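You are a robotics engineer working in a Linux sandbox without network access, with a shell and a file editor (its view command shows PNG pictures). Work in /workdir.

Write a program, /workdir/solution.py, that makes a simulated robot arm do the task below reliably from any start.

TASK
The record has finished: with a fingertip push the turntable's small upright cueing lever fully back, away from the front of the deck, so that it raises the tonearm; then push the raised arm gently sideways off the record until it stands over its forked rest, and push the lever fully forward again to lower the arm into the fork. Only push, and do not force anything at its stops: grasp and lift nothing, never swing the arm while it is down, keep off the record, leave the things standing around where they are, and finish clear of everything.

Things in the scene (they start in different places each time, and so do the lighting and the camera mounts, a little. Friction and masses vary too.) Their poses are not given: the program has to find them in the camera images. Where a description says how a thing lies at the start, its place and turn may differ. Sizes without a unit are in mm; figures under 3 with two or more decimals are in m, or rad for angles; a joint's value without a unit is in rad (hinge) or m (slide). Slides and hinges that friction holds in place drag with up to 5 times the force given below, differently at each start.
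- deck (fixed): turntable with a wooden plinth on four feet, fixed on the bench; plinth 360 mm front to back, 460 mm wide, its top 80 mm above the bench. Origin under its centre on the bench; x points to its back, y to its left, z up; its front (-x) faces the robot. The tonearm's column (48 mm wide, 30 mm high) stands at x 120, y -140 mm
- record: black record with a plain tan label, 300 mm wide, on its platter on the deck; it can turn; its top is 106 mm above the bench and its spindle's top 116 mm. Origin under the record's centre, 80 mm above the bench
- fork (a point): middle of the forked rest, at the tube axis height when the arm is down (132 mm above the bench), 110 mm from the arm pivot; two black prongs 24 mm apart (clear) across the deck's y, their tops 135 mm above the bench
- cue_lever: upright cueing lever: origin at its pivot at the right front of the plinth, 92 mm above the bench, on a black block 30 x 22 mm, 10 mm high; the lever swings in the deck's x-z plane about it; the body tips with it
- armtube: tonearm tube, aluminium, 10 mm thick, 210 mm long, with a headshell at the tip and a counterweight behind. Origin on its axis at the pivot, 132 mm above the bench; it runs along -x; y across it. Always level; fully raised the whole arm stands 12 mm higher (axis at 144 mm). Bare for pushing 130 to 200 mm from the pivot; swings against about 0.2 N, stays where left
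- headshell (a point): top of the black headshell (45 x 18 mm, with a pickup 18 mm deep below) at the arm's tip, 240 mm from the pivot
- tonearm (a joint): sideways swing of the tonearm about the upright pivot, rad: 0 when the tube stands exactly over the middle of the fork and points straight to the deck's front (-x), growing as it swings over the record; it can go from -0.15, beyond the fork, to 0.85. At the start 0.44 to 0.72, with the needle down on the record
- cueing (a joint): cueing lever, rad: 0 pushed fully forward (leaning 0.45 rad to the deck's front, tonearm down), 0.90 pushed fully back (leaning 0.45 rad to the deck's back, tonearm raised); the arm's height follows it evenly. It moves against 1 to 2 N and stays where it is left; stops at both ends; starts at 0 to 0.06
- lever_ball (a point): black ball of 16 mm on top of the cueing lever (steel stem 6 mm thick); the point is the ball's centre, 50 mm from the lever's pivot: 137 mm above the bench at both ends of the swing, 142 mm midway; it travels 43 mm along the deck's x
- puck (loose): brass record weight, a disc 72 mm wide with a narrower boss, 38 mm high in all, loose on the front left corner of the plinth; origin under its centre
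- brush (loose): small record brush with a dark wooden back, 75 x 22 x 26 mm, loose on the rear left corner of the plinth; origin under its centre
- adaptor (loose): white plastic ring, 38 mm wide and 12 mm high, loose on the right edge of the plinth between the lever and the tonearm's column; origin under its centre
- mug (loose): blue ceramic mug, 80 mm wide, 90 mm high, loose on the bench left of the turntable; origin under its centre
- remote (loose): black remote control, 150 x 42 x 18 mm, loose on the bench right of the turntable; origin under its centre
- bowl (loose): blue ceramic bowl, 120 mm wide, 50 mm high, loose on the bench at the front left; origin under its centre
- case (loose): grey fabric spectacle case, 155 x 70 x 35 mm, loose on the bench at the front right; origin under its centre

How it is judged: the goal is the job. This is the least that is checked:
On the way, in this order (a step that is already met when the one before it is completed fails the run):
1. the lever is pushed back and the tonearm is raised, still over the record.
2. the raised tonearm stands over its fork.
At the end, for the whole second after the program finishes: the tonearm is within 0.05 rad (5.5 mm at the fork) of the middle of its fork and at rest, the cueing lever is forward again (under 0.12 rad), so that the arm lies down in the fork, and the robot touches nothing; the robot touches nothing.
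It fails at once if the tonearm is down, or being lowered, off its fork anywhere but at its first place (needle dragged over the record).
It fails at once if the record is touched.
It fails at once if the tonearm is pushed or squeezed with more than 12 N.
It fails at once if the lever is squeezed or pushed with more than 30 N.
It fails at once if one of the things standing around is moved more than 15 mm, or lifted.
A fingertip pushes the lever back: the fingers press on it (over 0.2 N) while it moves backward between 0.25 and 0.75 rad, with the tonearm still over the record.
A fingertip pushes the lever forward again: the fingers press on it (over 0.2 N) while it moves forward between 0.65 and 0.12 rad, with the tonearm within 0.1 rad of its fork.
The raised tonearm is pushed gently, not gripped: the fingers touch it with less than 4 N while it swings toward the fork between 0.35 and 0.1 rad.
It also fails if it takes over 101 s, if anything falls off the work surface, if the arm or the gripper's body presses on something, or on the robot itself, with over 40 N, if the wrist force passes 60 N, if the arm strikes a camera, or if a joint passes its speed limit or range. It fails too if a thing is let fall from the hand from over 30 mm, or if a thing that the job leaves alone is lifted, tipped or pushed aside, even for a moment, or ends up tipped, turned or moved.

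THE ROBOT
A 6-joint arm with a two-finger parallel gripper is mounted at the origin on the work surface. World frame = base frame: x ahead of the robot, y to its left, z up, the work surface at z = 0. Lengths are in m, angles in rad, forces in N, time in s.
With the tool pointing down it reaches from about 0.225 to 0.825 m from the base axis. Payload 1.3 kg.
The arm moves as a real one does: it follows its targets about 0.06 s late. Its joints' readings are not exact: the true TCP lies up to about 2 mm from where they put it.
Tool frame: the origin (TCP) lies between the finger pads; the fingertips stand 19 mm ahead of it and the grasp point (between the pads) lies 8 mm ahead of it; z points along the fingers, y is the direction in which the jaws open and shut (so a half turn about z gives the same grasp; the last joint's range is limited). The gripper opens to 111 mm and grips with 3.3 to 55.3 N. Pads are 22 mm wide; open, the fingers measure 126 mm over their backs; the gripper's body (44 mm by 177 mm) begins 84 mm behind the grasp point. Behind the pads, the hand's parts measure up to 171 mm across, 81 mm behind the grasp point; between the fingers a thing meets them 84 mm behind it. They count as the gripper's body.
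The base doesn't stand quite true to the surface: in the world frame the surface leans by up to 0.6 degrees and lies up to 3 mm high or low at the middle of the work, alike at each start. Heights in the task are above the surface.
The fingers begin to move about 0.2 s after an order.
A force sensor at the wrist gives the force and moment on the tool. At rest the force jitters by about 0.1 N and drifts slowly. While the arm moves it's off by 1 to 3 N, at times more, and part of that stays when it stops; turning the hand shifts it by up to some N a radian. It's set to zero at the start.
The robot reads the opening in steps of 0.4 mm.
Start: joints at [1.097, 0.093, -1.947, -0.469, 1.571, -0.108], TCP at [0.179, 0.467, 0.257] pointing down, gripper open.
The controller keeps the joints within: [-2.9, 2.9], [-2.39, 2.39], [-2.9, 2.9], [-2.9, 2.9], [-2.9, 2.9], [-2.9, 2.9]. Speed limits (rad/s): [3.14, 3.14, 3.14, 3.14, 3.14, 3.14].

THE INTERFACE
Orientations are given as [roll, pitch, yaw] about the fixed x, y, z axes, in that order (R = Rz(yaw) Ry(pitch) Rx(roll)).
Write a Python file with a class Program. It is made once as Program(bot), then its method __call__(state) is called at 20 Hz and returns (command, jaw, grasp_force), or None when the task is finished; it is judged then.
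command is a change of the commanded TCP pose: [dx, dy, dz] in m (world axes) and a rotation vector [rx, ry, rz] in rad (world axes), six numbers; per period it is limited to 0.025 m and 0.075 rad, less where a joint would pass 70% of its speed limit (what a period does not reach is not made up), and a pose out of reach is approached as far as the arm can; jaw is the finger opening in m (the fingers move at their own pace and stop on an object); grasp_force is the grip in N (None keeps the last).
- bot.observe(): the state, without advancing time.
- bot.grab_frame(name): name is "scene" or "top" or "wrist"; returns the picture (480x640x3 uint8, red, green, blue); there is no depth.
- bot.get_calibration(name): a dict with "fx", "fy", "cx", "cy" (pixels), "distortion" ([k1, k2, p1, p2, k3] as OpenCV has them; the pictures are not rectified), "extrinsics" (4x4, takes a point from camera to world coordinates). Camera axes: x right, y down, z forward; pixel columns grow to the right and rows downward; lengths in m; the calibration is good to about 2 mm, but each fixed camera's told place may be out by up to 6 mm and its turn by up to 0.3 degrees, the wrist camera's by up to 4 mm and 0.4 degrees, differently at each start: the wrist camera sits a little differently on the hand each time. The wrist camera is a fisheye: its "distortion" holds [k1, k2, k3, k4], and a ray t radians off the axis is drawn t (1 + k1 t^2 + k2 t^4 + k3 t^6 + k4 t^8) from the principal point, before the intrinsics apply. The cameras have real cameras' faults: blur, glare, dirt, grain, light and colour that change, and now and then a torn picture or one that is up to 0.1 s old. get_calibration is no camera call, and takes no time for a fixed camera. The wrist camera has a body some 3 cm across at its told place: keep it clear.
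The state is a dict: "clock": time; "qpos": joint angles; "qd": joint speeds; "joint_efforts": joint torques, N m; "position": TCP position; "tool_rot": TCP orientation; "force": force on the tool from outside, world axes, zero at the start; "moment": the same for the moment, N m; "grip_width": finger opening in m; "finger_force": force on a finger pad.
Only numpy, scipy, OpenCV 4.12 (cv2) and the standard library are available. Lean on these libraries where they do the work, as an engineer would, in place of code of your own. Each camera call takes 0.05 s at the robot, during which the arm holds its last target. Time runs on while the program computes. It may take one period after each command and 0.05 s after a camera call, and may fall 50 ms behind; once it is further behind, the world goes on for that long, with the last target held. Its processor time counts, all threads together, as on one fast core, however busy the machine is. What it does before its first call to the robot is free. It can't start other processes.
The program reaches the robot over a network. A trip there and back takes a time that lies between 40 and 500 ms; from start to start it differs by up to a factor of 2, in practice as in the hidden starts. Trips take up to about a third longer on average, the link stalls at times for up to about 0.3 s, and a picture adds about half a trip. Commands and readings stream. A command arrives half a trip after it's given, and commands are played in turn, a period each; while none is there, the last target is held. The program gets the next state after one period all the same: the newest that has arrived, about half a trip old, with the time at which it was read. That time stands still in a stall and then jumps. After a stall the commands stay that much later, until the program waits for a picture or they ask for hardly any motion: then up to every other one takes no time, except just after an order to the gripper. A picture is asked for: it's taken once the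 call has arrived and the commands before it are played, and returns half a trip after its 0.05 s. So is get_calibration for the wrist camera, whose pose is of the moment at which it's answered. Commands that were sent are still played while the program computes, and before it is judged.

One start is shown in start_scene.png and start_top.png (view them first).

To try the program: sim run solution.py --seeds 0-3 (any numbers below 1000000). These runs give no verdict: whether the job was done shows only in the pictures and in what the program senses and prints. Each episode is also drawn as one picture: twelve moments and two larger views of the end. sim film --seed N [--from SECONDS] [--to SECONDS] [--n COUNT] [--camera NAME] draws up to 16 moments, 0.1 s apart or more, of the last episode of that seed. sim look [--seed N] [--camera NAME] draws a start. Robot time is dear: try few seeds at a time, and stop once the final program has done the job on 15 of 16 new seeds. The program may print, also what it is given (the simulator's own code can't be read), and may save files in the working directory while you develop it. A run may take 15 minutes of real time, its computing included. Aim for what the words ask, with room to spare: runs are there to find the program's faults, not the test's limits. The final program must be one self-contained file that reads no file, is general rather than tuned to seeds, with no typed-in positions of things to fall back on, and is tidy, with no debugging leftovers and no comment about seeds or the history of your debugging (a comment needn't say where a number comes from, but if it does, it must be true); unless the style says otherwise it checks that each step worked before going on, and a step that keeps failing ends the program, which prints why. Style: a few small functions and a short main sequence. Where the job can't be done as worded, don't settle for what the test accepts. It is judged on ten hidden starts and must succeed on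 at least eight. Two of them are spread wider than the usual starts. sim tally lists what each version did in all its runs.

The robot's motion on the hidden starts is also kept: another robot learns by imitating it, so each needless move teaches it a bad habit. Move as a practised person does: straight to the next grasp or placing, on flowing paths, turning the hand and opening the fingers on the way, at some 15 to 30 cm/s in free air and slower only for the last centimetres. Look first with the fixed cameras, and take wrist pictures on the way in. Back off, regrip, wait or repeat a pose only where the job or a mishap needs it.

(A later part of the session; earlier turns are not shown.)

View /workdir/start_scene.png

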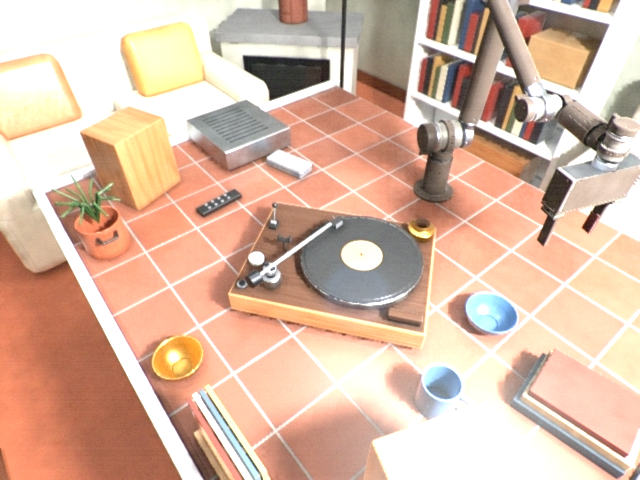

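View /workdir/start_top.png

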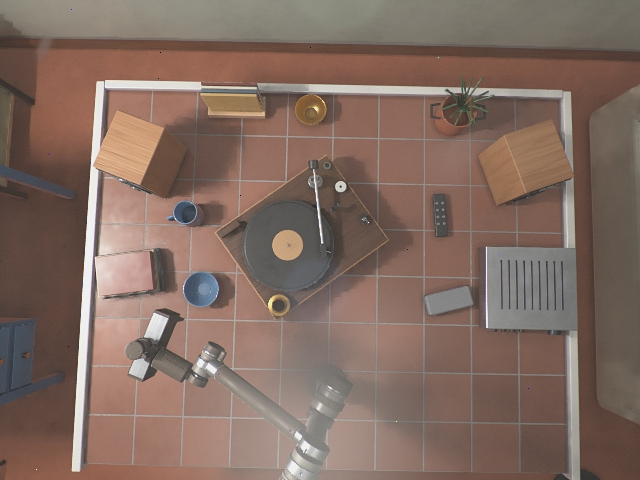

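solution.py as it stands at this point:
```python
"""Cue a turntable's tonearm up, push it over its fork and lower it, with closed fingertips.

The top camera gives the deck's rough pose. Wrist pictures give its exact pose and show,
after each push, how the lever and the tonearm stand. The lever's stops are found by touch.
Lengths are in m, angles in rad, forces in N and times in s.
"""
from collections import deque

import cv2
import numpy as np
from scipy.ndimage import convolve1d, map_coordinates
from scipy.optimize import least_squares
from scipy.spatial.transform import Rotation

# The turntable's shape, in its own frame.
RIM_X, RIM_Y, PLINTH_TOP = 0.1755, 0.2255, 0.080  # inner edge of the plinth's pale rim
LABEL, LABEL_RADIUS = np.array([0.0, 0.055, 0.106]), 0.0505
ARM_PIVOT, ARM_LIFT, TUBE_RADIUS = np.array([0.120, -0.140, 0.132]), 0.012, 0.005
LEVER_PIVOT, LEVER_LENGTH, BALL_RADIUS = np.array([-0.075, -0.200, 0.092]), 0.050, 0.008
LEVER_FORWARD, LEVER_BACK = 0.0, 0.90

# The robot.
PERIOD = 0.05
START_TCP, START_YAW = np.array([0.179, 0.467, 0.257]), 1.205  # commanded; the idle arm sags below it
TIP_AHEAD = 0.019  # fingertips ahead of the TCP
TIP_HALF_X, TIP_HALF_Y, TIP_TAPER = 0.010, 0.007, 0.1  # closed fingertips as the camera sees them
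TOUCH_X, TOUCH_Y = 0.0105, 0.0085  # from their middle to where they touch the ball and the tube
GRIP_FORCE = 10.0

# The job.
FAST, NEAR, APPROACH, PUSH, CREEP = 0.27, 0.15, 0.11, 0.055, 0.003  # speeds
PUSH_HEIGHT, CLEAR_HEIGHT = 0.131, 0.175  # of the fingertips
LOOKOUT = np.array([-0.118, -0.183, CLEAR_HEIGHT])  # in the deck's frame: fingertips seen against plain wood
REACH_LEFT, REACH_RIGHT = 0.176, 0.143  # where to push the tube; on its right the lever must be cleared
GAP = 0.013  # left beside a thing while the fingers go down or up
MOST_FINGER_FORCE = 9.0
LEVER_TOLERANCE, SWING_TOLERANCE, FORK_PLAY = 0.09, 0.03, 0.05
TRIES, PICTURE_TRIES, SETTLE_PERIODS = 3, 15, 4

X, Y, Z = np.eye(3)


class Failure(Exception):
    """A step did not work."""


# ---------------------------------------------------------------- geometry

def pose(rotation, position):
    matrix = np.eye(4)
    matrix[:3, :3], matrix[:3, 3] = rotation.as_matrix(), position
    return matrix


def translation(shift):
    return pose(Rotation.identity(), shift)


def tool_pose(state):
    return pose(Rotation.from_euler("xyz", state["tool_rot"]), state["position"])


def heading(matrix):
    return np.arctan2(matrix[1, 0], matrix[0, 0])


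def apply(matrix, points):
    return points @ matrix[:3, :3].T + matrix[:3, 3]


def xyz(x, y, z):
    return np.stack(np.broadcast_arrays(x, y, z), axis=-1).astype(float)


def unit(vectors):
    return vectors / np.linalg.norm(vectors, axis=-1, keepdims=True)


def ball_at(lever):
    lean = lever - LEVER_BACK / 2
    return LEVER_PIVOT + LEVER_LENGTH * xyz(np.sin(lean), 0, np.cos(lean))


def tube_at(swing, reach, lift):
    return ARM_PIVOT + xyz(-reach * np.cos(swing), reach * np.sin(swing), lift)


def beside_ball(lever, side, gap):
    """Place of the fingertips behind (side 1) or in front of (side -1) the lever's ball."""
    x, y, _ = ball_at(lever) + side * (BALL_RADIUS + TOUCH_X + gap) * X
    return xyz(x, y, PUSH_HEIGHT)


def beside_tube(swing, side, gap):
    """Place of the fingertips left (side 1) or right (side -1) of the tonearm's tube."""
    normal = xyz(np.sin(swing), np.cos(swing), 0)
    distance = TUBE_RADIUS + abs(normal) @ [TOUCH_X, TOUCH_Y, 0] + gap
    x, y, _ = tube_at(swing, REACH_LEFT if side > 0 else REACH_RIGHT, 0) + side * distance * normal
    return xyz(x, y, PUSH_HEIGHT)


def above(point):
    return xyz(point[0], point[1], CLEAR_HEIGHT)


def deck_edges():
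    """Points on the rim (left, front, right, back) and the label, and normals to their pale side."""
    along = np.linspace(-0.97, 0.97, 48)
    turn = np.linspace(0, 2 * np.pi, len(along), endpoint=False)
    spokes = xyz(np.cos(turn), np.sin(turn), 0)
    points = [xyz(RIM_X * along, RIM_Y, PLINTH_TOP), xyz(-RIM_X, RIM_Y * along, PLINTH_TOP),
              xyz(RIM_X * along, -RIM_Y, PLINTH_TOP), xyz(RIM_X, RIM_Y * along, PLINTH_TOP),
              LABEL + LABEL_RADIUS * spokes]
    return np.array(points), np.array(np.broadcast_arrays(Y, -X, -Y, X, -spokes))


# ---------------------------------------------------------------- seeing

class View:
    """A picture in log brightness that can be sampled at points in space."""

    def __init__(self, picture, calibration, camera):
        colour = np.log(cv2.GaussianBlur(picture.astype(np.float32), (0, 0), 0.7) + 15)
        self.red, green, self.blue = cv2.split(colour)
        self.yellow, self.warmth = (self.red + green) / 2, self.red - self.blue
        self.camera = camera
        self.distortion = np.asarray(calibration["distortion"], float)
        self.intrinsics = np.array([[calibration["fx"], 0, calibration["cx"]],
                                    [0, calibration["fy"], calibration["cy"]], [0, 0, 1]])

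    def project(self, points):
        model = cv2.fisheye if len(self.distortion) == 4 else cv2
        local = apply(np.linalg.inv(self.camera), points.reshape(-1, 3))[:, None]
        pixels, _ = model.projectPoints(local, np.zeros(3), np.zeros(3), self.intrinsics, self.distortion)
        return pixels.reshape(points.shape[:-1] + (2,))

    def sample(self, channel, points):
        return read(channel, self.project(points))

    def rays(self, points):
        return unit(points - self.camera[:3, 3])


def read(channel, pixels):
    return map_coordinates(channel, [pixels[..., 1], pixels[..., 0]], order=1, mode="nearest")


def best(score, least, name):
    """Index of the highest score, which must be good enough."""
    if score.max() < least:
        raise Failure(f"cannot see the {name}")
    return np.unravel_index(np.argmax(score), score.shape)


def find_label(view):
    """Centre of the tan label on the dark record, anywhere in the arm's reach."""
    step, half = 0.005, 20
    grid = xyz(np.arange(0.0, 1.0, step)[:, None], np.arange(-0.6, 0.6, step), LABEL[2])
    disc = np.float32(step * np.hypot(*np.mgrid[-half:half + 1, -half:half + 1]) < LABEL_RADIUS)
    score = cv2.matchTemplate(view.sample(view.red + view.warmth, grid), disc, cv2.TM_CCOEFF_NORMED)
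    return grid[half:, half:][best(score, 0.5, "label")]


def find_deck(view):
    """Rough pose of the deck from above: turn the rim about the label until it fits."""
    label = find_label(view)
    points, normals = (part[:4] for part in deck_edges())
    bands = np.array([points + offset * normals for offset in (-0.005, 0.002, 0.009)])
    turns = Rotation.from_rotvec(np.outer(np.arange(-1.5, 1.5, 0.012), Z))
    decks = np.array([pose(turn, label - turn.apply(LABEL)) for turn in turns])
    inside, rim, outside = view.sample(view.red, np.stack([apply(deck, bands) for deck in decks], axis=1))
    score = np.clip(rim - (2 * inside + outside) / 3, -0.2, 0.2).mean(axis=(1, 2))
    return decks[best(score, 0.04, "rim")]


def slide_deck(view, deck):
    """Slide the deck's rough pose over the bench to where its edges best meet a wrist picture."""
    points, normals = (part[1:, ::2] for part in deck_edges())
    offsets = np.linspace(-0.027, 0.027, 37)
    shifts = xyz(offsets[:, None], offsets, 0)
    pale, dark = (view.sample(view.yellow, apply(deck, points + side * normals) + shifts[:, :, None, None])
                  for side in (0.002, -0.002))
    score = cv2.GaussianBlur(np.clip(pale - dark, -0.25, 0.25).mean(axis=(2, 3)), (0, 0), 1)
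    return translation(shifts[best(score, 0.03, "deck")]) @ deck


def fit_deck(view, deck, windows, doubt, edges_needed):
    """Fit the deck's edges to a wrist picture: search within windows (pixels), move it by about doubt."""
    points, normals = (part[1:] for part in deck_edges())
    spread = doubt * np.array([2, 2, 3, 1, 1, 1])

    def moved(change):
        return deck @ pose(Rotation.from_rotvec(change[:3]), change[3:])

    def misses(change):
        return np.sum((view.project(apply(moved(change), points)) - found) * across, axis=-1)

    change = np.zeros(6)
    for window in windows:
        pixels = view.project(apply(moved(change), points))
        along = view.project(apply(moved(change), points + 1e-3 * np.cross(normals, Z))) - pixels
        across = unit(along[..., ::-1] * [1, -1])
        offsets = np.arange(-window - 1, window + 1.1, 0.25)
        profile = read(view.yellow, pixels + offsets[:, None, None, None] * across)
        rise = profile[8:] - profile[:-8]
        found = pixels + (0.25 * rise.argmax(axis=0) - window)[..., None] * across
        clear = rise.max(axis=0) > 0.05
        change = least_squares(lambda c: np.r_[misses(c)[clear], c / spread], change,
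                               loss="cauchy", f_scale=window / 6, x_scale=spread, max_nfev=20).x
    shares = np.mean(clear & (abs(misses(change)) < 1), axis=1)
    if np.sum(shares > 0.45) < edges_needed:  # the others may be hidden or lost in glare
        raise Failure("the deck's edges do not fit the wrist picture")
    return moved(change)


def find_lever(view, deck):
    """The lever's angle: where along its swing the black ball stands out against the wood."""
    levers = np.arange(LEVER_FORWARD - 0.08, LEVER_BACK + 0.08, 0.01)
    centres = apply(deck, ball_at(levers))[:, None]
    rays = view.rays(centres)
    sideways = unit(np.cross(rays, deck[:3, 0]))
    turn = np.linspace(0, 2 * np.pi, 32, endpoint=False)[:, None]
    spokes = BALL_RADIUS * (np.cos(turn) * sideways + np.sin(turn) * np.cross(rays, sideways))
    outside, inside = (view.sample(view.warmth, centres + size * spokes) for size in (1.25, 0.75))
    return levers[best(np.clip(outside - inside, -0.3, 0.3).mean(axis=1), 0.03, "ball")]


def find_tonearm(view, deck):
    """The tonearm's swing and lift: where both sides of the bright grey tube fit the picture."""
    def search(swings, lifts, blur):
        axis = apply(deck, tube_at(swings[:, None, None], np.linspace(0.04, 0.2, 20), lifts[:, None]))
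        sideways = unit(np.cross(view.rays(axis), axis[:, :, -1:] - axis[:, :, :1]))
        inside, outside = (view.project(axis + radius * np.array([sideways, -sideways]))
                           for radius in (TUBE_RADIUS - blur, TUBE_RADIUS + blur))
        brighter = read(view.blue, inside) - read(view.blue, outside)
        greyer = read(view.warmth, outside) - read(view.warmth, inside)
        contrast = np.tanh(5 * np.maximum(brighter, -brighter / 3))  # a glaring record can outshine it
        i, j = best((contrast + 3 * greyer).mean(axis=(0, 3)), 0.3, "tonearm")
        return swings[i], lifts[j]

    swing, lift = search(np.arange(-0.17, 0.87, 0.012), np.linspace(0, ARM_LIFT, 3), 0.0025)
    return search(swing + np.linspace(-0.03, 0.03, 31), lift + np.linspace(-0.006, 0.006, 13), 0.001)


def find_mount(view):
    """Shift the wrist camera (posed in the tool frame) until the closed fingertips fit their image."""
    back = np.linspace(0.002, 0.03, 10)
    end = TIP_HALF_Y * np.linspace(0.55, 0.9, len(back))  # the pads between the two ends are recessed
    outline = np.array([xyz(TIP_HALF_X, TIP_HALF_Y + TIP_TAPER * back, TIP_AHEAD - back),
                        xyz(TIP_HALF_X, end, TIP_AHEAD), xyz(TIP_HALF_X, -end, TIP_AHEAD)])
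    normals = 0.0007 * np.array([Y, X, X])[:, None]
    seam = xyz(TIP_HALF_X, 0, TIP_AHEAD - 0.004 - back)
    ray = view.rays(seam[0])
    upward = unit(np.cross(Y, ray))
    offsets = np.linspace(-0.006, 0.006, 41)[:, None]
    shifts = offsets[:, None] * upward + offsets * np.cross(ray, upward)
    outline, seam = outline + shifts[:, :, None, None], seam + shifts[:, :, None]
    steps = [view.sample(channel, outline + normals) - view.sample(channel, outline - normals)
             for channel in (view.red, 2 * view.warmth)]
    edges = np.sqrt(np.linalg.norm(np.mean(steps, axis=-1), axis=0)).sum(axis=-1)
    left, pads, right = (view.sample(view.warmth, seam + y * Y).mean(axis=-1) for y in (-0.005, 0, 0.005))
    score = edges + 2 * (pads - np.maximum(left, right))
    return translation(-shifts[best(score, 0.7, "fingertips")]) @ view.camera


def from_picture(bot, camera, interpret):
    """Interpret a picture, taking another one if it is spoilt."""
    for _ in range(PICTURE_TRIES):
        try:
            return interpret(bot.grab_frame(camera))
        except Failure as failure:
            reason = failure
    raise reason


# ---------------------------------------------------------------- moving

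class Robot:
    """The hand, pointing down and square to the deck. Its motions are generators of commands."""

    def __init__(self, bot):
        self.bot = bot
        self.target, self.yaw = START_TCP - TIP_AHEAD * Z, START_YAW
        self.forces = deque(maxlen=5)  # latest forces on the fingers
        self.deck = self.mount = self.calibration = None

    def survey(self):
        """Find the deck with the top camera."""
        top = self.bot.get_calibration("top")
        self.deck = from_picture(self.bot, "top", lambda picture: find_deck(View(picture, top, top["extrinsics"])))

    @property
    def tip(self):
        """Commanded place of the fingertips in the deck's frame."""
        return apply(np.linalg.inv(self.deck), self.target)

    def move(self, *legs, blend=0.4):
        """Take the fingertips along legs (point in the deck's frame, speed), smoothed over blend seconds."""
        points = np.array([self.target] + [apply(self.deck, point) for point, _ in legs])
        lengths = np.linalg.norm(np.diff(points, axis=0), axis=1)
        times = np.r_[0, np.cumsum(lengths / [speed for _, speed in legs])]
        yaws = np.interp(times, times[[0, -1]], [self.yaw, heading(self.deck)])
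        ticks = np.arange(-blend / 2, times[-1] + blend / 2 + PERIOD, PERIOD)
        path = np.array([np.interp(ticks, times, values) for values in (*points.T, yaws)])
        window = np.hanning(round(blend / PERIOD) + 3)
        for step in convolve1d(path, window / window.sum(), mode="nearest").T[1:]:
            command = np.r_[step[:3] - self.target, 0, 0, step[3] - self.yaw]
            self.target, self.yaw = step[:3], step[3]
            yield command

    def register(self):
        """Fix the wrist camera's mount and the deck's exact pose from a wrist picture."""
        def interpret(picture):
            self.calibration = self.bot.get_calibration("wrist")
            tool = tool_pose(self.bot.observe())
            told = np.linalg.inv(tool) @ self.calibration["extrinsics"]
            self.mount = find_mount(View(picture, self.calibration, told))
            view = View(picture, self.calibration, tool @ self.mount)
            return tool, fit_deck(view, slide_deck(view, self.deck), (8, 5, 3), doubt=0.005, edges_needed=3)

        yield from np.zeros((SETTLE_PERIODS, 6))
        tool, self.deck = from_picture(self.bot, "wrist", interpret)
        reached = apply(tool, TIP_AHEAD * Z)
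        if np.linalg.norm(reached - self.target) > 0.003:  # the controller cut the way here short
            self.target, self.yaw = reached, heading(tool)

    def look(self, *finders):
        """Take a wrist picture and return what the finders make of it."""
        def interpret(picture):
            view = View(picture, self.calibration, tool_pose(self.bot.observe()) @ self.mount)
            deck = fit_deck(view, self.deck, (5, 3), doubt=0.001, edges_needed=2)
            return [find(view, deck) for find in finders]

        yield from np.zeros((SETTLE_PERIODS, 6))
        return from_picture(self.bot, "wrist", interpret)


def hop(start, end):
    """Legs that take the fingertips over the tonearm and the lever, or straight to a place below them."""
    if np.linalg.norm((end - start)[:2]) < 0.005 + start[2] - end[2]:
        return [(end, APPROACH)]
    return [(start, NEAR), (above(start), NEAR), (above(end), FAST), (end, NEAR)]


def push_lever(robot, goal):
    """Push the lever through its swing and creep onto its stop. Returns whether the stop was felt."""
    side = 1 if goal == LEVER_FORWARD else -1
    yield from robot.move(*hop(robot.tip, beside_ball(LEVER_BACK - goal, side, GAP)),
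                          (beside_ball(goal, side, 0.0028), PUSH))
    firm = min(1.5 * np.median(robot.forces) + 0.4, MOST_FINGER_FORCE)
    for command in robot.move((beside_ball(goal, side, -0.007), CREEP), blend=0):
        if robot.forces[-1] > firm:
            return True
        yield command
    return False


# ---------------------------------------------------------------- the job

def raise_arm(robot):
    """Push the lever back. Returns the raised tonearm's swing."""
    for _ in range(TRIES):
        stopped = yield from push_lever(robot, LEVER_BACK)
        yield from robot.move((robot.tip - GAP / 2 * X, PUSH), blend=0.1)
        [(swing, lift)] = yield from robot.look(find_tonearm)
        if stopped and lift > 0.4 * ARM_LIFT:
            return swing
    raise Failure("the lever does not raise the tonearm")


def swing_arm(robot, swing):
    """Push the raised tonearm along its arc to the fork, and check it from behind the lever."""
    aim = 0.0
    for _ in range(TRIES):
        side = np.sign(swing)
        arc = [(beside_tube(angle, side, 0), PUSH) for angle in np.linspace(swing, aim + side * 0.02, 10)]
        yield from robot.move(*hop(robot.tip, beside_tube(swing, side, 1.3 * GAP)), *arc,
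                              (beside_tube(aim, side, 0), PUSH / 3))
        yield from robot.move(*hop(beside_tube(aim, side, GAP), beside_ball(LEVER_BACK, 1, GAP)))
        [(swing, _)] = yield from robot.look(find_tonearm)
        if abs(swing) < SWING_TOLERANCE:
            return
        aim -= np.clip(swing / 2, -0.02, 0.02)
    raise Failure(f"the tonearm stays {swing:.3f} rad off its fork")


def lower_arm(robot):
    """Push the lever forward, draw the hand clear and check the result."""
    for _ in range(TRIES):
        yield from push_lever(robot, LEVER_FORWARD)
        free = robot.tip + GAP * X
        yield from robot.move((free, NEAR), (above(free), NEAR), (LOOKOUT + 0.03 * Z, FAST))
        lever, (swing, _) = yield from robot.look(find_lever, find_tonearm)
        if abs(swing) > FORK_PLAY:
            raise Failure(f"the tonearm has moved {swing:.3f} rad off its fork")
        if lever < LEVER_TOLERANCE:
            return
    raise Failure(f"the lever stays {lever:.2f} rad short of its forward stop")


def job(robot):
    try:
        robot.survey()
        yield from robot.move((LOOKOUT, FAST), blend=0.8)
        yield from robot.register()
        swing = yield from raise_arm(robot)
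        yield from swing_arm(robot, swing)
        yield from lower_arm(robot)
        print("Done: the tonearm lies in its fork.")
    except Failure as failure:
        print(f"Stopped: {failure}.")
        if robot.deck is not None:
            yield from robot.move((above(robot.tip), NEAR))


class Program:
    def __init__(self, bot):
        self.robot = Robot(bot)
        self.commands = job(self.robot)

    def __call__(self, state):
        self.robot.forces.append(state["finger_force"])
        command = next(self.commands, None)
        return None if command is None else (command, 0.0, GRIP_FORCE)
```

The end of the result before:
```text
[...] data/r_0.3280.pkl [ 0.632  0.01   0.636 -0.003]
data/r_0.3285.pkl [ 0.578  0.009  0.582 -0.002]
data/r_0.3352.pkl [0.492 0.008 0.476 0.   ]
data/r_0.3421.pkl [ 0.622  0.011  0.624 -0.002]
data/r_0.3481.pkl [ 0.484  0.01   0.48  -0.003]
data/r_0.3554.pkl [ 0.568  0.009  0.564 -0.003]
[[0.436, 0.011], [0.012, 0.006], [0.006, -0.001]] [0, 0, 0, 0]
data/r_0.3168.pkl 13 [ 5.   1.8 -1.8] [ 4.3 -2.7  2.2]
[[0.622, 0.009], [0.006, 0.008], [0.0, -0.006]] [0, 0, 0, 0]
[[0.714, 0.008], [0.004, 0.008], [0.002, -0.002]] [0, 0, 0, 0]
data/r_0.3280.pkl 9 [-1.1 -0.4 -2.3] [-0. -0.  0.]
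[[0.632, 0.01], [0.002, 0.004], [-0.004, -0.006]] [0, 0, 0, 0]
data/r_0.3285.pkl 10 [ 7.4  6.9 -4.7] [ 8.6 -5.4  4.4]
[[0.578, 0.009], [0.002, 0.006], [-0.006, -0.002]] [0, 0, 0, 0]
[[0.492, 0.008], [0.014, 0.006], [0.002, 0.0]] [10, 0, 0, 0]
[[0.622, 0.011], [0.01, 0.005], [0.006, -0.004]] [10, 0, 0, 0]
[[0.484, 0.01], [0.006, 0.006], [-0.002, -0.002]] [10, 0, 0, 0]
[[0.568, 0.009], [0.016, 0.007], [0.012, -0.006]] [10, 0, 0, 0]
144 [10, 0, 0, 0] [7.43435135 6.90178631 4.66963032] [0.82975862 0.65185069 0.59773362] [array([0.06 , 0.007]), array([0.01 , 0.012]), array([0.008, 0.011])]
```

```bash
cd /workdir; cat > stress2.py <<'E'
exec(open('stress.py').read().split('for f in')[0])
tot=0
for f in sorted(glob.glob('data/r_*')):
  s=pickle.load(open(f,'rb'))[0][0]; M=np.array([(s['told']-find_mount(View(spoil(s['img']) if i else s['img'],s['cal'],s['told'])))[:3,3]*1e3 for i in range(60)])
  e=np.linalg.norm(M-M[0],axis=1); print(M[0].round(1),(e>1.5).sum(),e.max().round(1))
E
python3 stress2.py; python3 - <<'E'
s=open('solution.py').read()
def rep(a,b):
    global s
    assert a in s,a
    s=s.replace(a,b)
rep('''    normals = 0.0007 * np.array([Y, X, X])[:, None]
''','''    normals = np.array([Y, X, X])[:, None] * np.resize([0.0007, 0.0016], (len(back), 1))  # wider than wood grain
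''')
rep('''np.maximum(left, right))
''','''np.maximum(left, right)) - np.sum((shifts / 0.015) ** 2, axis=-1)
''')
open('solution.py','w').write(s)
E
echo; python3 stress2.py
```

```text
[ 0.5 -1.5  0.4] 0 0.8
[-0.2 -3.9  0.5] 9 5.2
[ 2.7 -0.6  1.2] 1 1.6
[-1.4  0.  -0.6] 0 0.9
[4.2 0.  1.7] 1 1.7
[-1.1  0.6 -0.5] 0 0.4
[ 0.8 -0.6  0.4] 0 1.1
[-0.6 -1.5 -0. ] 0 0.8
[ 0.   0.6 -0.1] 0 0.9

[ 0.5 -1.2  0.4] 0 0.8
[-0.2 -3.6  0.5] 2 2.2
[ 2.7 -0.6  1.2] 0 1.1
[-1.4  0.3 -0.6] 0 0.8
[4.2 0.3 1.7] 0 1.1
[-1.3  0.9 -0.7] 0 0.7
[ 0.5 -0.3  0.3] 0 0.7
[-0.6 -1.2 -0.1] 0 1.1
[ 0.   0.9 -0.1] 0 0.8
```

```bash
cd /workdir; sed -n '1,45p;262,$p' solution.py; awk 'length>120' solution.py; cat solution.py hook.py > dev.py; sim run dev.py --seeds 9
```

```text
"""Cue a turntable's tonearm up, push it over its fork and lower it, with closed fingertips.

The top camera gives the deck's rough pose. Wrist pictures give its exact pose and show,
after each push, how the lever and the tonearm stand. The lever's stops are found by touch.
Lengths are in m, angles in rad, forces in N and times in s.
"""
from collections import deque

import cv2
import numpy as np
from scipy.ndimage import convolve1d, map_coordinates
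from scipy.optimize import least_squares
from scipy.spatial.transform import Rotation

# The turntable's shape, in its own frame.
RIM_X, RIM_Y, PLINTH_TOP = 0.1755, 0.2255, 0.080  # inner edge of the plinth's pale rim
LABEL, LABEL_RADIUS = np.array([0.0, 0.055, 0.106]), 0.0505
ARM_PIVOT, ARM_LIFT, TUBE_RADIUS = np.array([0.120, -0.140, 0.132]), 0.012, 0.005
LEVER_PIVOT, LEVER_LENGTH, BALL_RADIUS = np.array([-0.075, -0.200, 0.092]), 0.050, 0.008
LEVER_FORWARD, LEVER_BACK = 0.0, 0.90

# The robot.
PERIOD = 0.05
START_TCP, START_YAW = np.array([0.179, 0.467, 0.257]), 1.205  # commanded; the idle arm sags below it
TIP_AHEAD = 0.019  # fingertips ahead of the TCP
TIP_HALF_X, TIP_HALF_Y, TIP_TAPER = 0.010, 0.007, 0.1  # closed fingertips as the camera sees them
TOUCH_X, TOUCH_Y = 0.0105, 0.0085  # from their middle to where they touch the ball and the tube
GRIP_FORCE = 10.0

# The job.
FAST, NEAR, APPROACH, PUSH, CREEP = 0.27, 0.15, 0.11, 0.055, 0.003  # speeds
PUSH_HEIGHT, CLEAR_HEIGHT = 0.131, 0.175  # of the fingertips
LOOKOUT = np.array([-0.118, -0.183, CLEAR_HEIGHT])  # in the deck's frame: fingertips seen against plain wood
REACH_LEFT, REACH_RIGHT = 0.176, 0.143  # where to push the tube; on its right the lever must be cleared
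GAP = 0.013  # left beside a thing while the fingers go down or up
MOST_FINGER_FORCE = 9.0
LEVER_TOLERANCE, SWING_TOLERANCE, FORK_PLAY = 0.09, 0.03, 0.05
TRIES, PICTURE_TRIES, SETTLE_PERIODS = 3, 15, 4

X, Y, Z = np.eye(3)


class Failure(Exception):
    """A step did not work."""

    score = edges + 2 * (pads - np.maximum(left, right)) - np.sum((shifts / 0.015) ** 2, axis=-1)
    return translation(-shifts[best(score, 0.7, "fingertips")]) @ view.camera


def from_picture(bot, camera, interpret):
    """Interpret a picture, taking another one if it is spoilt."""
    for _ in range(PICTURE_TRIES):
        try:
            return interpret(bot.grab_frame(camera))
        except Failure as failure:
            reason = failure
    raise reason


# ---------------------------------------------------------------- moving

class Robot:
    """The hand, pointing down and square to the deck. Its motions are generators of commands."""

    def __init__(self, bot):
        self.bot = bot
        self.target, self.yaw = START_TCP - TIP_AHEAD * Z, START_YAW
        self.forces = deque(maxlen=5)  # latest forces on the fingers
        self.deck = self.mount = self.calibration = None

    def survey(self):
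        """Find the deck with the top camera."""
        top = self.bot.get_calibration("top")
        self.deck = from_picture(self.bot, "top", lambda picture: find_deck(View(picture, top, top["extrinsics"])))

    @property
    def tip(self):
        """Commanded place of the fingertips in the deck's frame."""
        return apply(np.linalg.inv(self.deck), self.target)

    def move(self, *legs, blend=0.4):
        """Take the fingertips along legs (point in the deck's frame, speed), smoothed over blend seconds."""
        points = np.array([self.target] + [apply(self.deck, point) for point, _ in legs])
        lengths = np.linalg.norm(np.diff(points, axis=0), axis=1)
        times = np.r_[0, np.cumsum(lengths / [speed for _, speed in legs])]
        yaws = np.interp(times, times[[0, -1]], [self.yaw, heading(self.deck)])
        ticks = np.arange(-blend / 2, times[-1] + blend / 2 + PERIOD, PERIOD)
        path = np.array([np.interp(ticks, times, values) for values in (*points.T, yaws)])
        window = np.hanning(round(blend / PERIOD) + 3)
        for step in convolve1d(path, window / window.sum(), mode="nearest").T[1:]:
            command = np.r_[step[:3] - self.target, 0, 0, step[3] - self.yaw]
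            self.target, self.yaw = step[:3], step[3]
            yield command

    def register(self):
        """Fix the wrist camera's mount and the deck's exact pose from a wrist picture."""
        def interpret(picture):
            self.calibration = self.bot.get_calibration("wrist")
            tool = tool_pose(self.bot.observe())
            told = np.linalg.inv(tool) @ self.calibration["extrinsics"]
            self.mount = find_mount(View(picture, self.calibration, told))
            view = View(picture, self.calibration, tool @ self.mount)
            return tool, fit_deck(view, slide_deck(view, self.deck), (8, 5, 3), doubt=0.005, edges_needed=3)

        yield from np.zeros((SETTLE_PERIODS, 6))
        tool, self.deck = from_picture(self.bot, "wrist", interpret)
        reached = apply(tool, TIP_AHEAD * Z)
        if np.linalg.norm(reached - self.target) > 0.003:  # the controller cut the way here short
            self.target, self.yaw = reached, heading(tool)

    def look(self, *finders):
        """Take a wrist picture and return what the finders make of it."""
        def interpret(picture):
            view = View(picture, self.calibration, tool_pose(self.bot.observe()) @ self.mount)
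            deck = fit_deck(view, self.deck, (5, 3), doubt=0.001, edges_needed=2)
            return [find(view, deck) for find in finders]

        yield from np.zeros((SETTLE_PERIODS, 6))
        return from_picture(self.bot, "wrist", interpret)


def hop(start, end):
    """Legs that take the fingertips over the tonearm and the lever, or straight to a place below them."""
    if np.linalg.norm((end - start)[:2]) < 0.005 + start[2] - end[2]:
        return [(end, APPROACH)]
    return [(start, NEAR), (above(start), NEAR), (above(end), FAST), (end, NEAR)]


def push_lever(robot, goal):
    """Push the lever through its swing and creep onto its stop. Returns whether the stop was felt."""
    side = 1 if goal == LEVER_FORWARD else -1
    yield from robot.move(*hop(robot.tip, beside_ball(LEVER_BACK - goal, side, GAP)),
                          (beside_ball(goal, side, 0.0028), PUSH))
    firm = min(1.5 * np.median(robot.forces) + 0.4, MOST_FINGER_FORCE)
    for command in robot.move((beside_ball(goal, side, -0.007), CREEP), blend=0):
        if robot.forces[-1] > firm:
            return True
        yield command
    return False


# ---------------------------------------------------------------- the job

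def raise_arm(robot):
    """Push the lever back. Returns the raised tonearm's swing."""
    for _ in range(TRIES):
        stopped = yield from push_lever(robot, LEVER_BACK)
        yield from robot.move((robot.tip - GAP / 2 * X, PUSH), blend=0.1)
        [(swing, lift)] = yield from robot.look(find_tonearm)
        if stopped and lift > 0.4 * ARM_LIFT:
            return swing
    raise Failure("the lever does not raise the tonearm")


def swing_arm(robot, swing):
    """Push the raised tonearm along its arc to the fork, and check it from behind the lever."""
    aim = 0.0
    for _ in range(TRIES):
        side = np.sign(swing)
        arc = [(beside_tube(angle, side, 0), PUSH) for angle in np.linspace(swing, aim + side * 0.02, 10)]
        yield from robot.move(*hop(robot.tip, beside_tube(swing, side, 1.3 * GAP)), *arc,
                              (beside_tube(aim, side, 0), PUSH / 3))
        yield from robot.move(*hop(beside_tube(aim, side, GAP), beside_ball(LEVER_BACK, 1, GAP)))
        [(swing, _)] = yield from robot.look(find_tonearm)
        if abs(swing) < SWING_TOLERANCE:
            return
        aim -= np.clip(swing / 2, -0.02, 0.02)
    raise Failure(f"the tonearm stays {swing:.3f} rad off its fork")


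def lower_arm(robot):
    """Push the lever forward, draw the hand clear and check the result."""
    for _ in range(TRIES):
        yield from push_lever(robot, LEVER_FORWARD)
        free = robot.tip + GAP * X
        yield from robot.move((free, NEAR), (above(free), NEAR), (LOOKOUT + 0.03 * Z, FAST))
        lever, (swing, _) = yield from robot.look(find_lever, find_tonearm)
        if abs(swing) > FORK_PLAY:
            raise Failure(f"the tonearm has moved {swing:.3f} rad off its fork")
        if lever < LEVER_TOLERANCE:
            return
    raise Failure(f"the lever stays {lever:.2f} rad short of its forward stop")


def job(robot):
    try:
        robot.survey()
        yield from robot.move((LOOKOUT, FAST), blend=0.8)
        yield from robot.register()
        swing = yield from raise_arm(robot)
        yield from swing_arm(robot, swing)
        yield from lower_arm(robot)
        print("Done: the tonearm lies in its fork.")
    except Failure as failure:
        print(f"Stopped: {failure}.")
        if robot.deck is not None:
            yield from robot.move((above(robot.tip), NEAR))


class Program:
    def __init__(self, bot):
        self.robot = Robot(bot)
        self.commands = job(self.robot)

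    def __call__(self, state):
        self.robot.forces.append(state["finger_force"])
        command = next(self.commands, None)
        return None if command is None else (command, 0.0, GRIP_FORCE)
seed 9: ran (20.3 s, 0.11 s of it while the program computed)
  peaks (forces smoothed over 0.04 s; joint_speed as a share of its limit): {'wrist_N': 6.63, 'joint_speed': 0.25}
  printed:
      coarse err [-4.  -1.7  2.1]
      stop True gap 0.5 [1.2 1.3 1.5 1.6 1.8]
    t=8.3 [[0.576, 0.01]] piv [-2.2 -1.1 -0.2]
    t=14.3 [[0.006, 0.006]] piv [-2.   1.3  0.8]
      stop True gap -1.3 [0.9 1.  1.1 1.3 1.5]
    t=18.9 [-0.02, [0.002, -0.005]] piv [-1.3 -2.4 -0.7]
    Done: the tonearm lies in its fork.
    contacts ['5.7-8.0:5.1', '10.4-12.8:0.7', '15.1-17.9:4.7']
    0.3280 yaw 0.48 [ 0.55 -0.2   0.21] {'label': 0.95, 'rim': 0.13, 'fingertips': 2.08, 'deck': 0.17, 'tonearm': 1.21, 'ball': 0.22} [0.7 1.4 0.3]
seed 9 drawn, picture: /workdir/pics/film_29_9.png
1 run
```

```bash
cd /workdir; sim run solution.py --seeds 100-107 | grep -v printed
```

```text
seed 100: ran (19.75 s, 0.18 s of it while the program computed)
  peaks (forces smoothed over 0.04 s; joint_speed as a share of its limit): {'wrist_N': 8.58, 'joint_speed': 0.25}
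    Done: the tonearm lies in its fork.
seed 101: ran (22.34 s, 0.09 s of it while the program computed)
  peaks (forces smoothed over 0.04 s; joint_speed as a share of its limit): {'wrist_N': 8.33, 'joint_speed': 0.26}
    Done: the tonearm lies in its fork.
seed 102: ran (20.34 s, 0.21 s of it while the program computed)
  peaks (forces smoothed over 0.04 s; joint_speed as a share of its limit): {'wrist_N': 8.48, 'joint_speed': 0.24}
    Done: the tonearm lies in its fork.
seed 103: ran (19.82 s, 0.17 s of it while the program computed)
  peaks (forces smoothed over 0.04 s; joint_speed as a share of its limit): {'wrist_N': 7.63, 'joint_speed': 0.23}
    Done: the tonearm lies in its fork.
seed 104: ran (20.18 s, 0.11 s of it while the program computed)
  peaks (forces smoothed over 0.04 s; joint_speed as a share of its limit): {'wrist_N': 8.21, 'joint_speed': 0.24}
    Done: the tonearm lies in its fork.
seed 105: ran (20.2 s, 0.11 s of it while the program computed)
  peaks (forces smoothed over 0.04 s; joint_speed as a share of its limit): {'wrist_N': 6.68, 'joint_speed': 0.39}
    Done: the tonearm lies in its fork.
seed 106: ran (20.81 s, 0.08 s of it while the program computed)
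  peaks (forces smoothed over 0.04 s; joint_speed as a share of its limit): {'wrist_N': 8.8, 'joint_speed': 0.25}
    Done: the tonearm lies in its fork.
seed 107: ran (21.07 s, 0.2 s of it while the program computed)
  peaks (forces smoothed over 0.04 s; joint_speed as a share of its limit): {'wrist_N': 9.65, 'joint_speed': 0.49}
    Done: the tonearm lies in its fork.
seed 100 drawn, picture: /workdir/pics/film_37_100.png
seed 101 drawn, picture: /workdir/pics/film_37_101.png
seed 102 drawn, picture: /workdir/pics/film_37_102.png
seed 103 drawn, picture: /workdir/pics/film_37_103.png
seed 104 drawn, picture: /workdir/pics/film_37_104.png
seed 105 drawn, picture: /workdir/pics/film_37_105.png
seed 106 drawn, picture: /workdir/pics/film_37_106.png
seed 107 drawn, picture: /workdir/pics/film_37_107.png
8 run
```

```bash
cd /workdir; sim run solution.py --seeds 108-115 | grep -v -e printed -e drawn; python3 - <<'E'
import cv2,glob,numpy as np
F=[cv2.imread(glob.glob(f'pics/film_*_{s}.png')[0]) for s in range(100,116)]
for name,sl,k in(('ends',np.s_[700:960,170:400],2),('tops',np.s_[750:1050,680:1130],1.1)):
    I=[cv2.putText(cv2.resize(f[sl],None,fx=k,fy=k,interpolation=cv2.INTER_CUBIC),str(100+i),(5,22),0,.7,(0,255,255),2) for i,f in enumerate(F)]
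    cv2.imwrite(f'pics/{name}.png',np.vstack([np.hstack(I[i:i+4]) for i in range(0,16,4)]))
E
```

View /workdir/pics/ends.png

View /workdir/pics/tops.png

```text
seed 108: ran (21.17 s, 0.12 s of it while the program computed)
  peaks (forces smoothed over 0.04 s; joint_speed as a share of its limit): {'wrist_N': 10.77, 'joint_speed': 0.26}
    Done: the tonearm lies in its fork.
seed 109: ran (20.14 s, 0.17 s of it while the program computed)
  peaks (forces smoothed over 0.04 s; joint_speed as a share of its limit): {'wrist_N': 8.36, 'joint_speed': 0.26}
    Done: the tonearm lies in its fork.
seed 110: ran (19.83 s, 0.1 s of it while the program computed)
  peaks (forces smoothed over 0.04 s; joint_speed as a share of its limit): {'wrist_N': 6.92, 'joint_speed': 0.23}
    Done: the tonearm lies in its fork.
seed 111: ran (20.42 s, 0.16 s of it while the program computed)
  peaks (forces smoothed over 0.04 s; joint_speed as a share of its limit): {'wrist_N': 7.48, 'joint_speed': 0.26}
    Done: the tonearm lies in its fork.
seed 112: ran (20.07 s, 0.16 s of it while the program computed)
  peaks (forces smoothed over 0.04 s; joint_speed as a share of its limit): {'wrist_N': 9.22, 'joint_speed': 0.24}
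    Done: the tonearm lies in its fork.
seed 113: ran (20.42 s, 0.1 s of it while the program computed)
  peaks (forces smoothed over 0.04 s; joint_speed as a share of its limit): {'wrist_N': 7.7, 'joint_speed': 0.53}
    Done: the tonearm lies in its fork.
seed 114: ran (21.86 s, 0.2 s of it while the program computed)
  peaks (forces smoothed over 0.04 s; joint_speed as a share of its limit): {'wrist_N': 6.82, 'joint_speed': 0.3}
    Done: the tonearm lies in its fork.
seed 115: ran (19.92 s, 0.15 s of it while the program computed)
  peaks (forces smoothed over 0.04 s; joint_speed as a share of its limit): {'wrist_N': 6.88, 'joint_speed': 0.26}
    Done: the tonearm lies in its fork.
8 run
```

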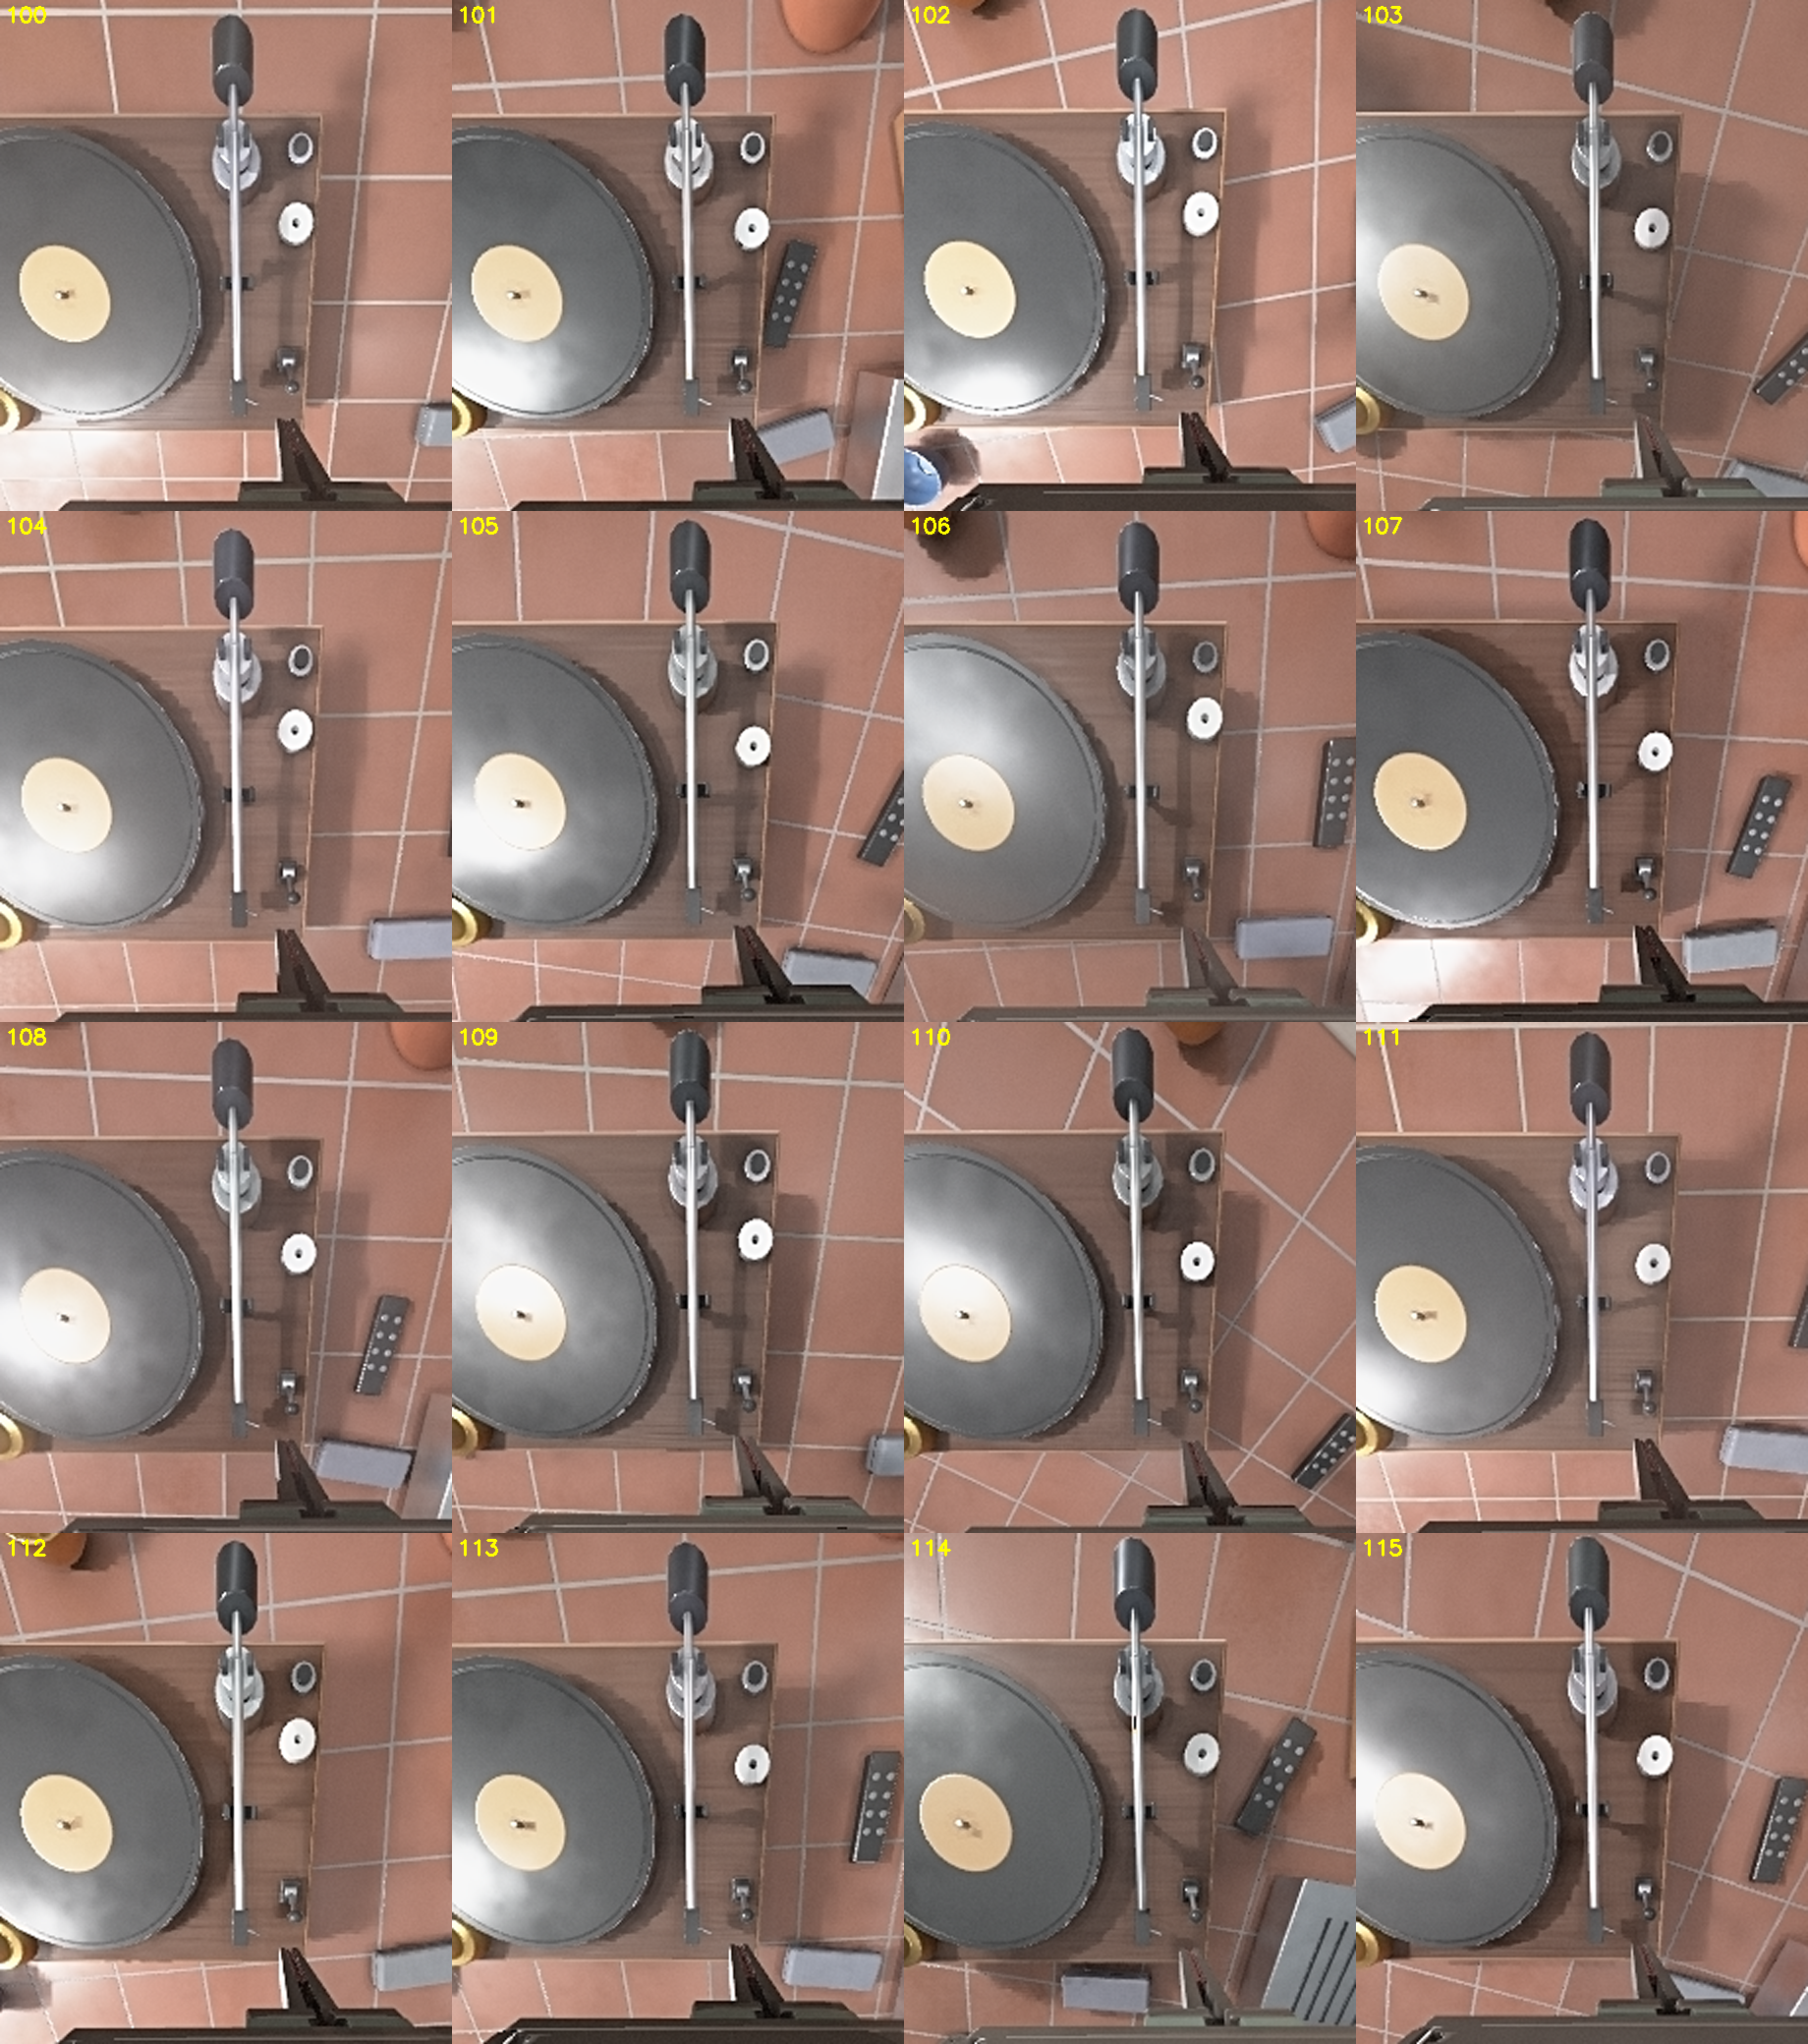

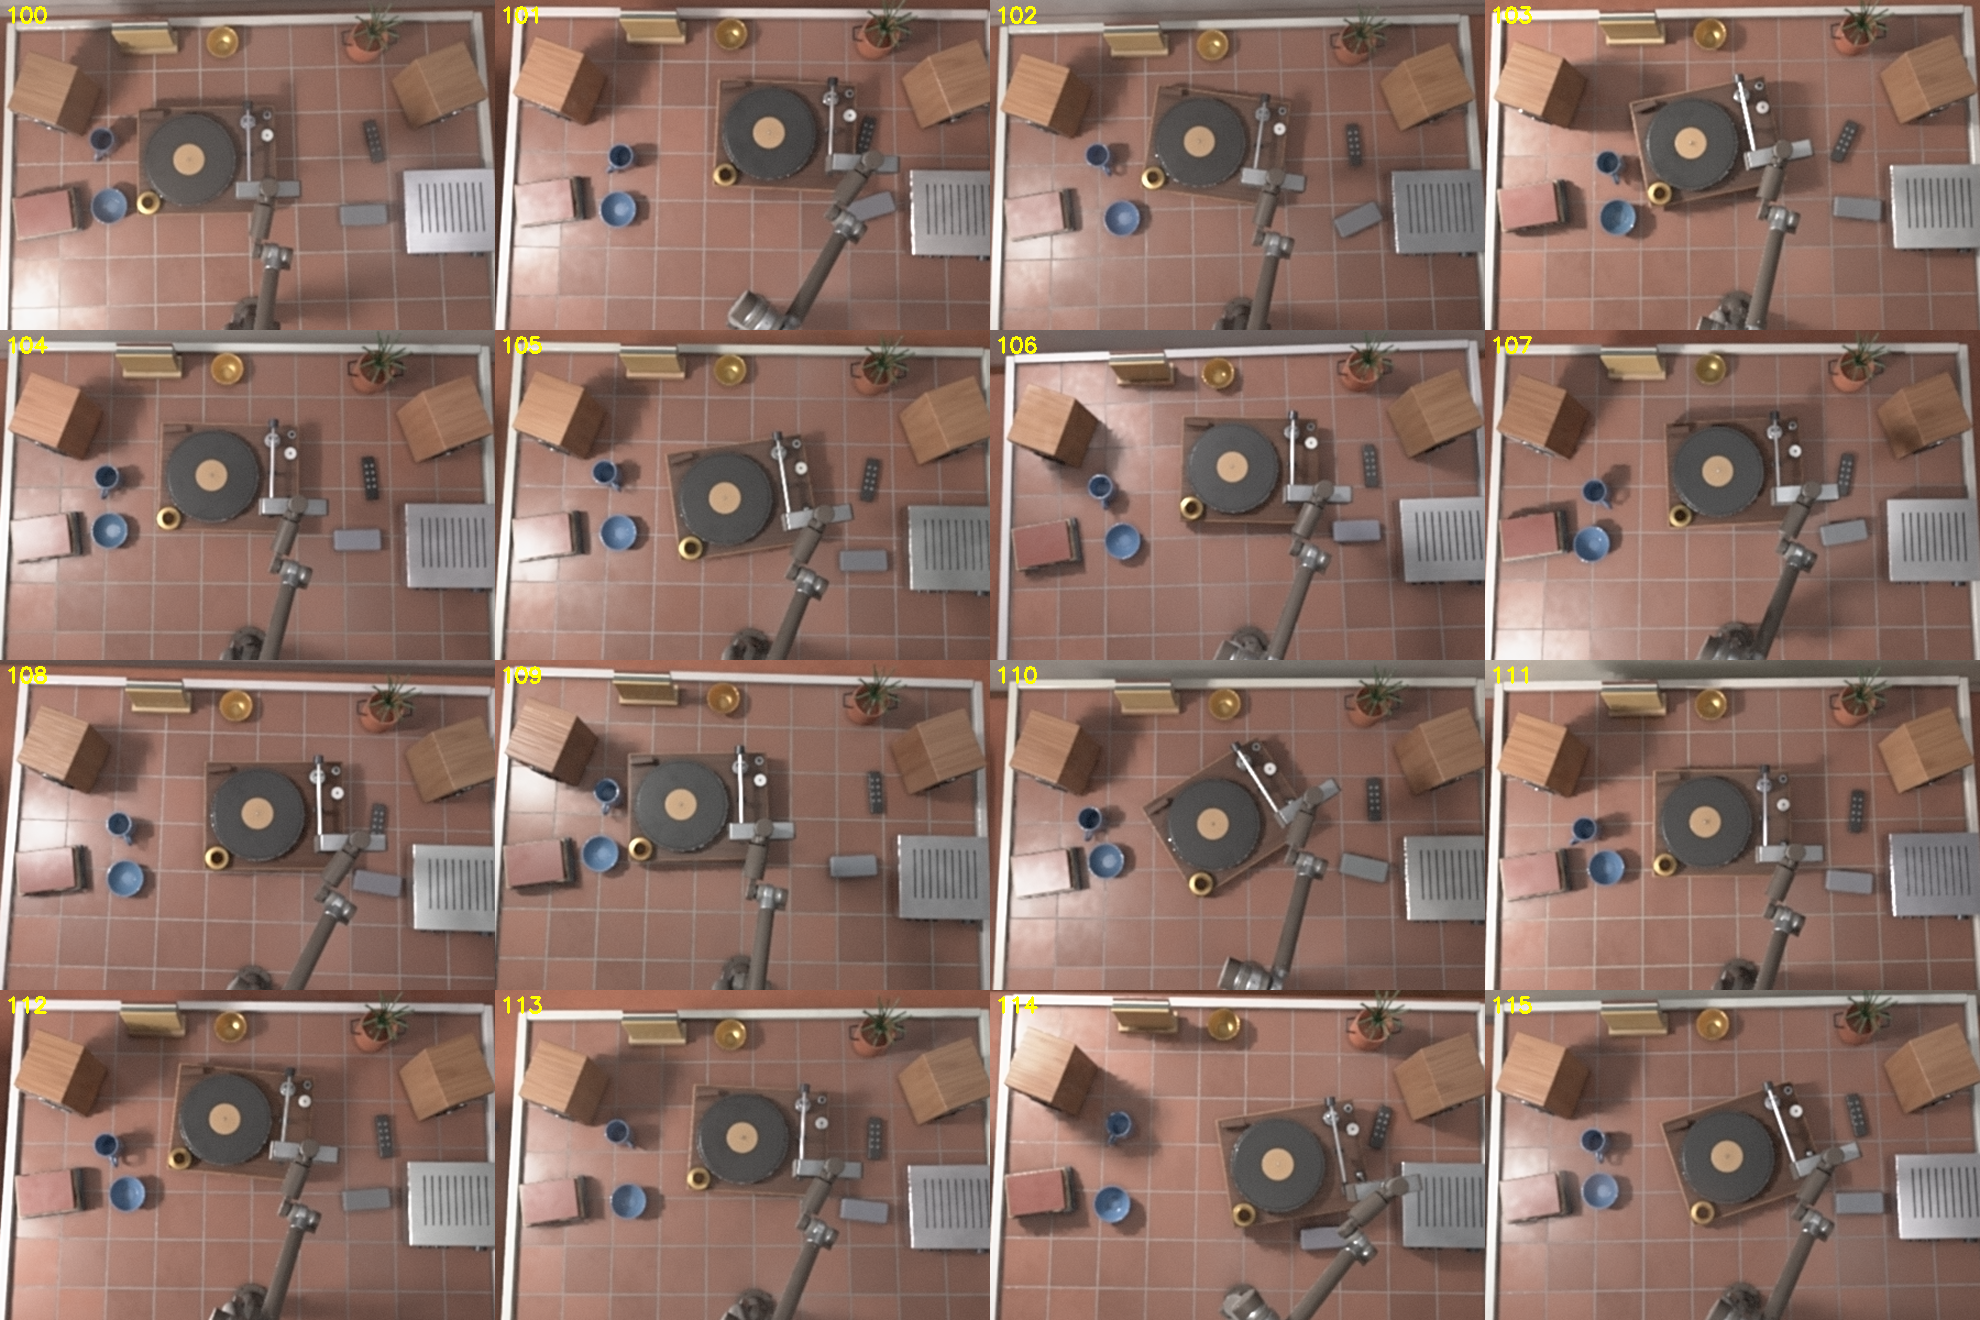

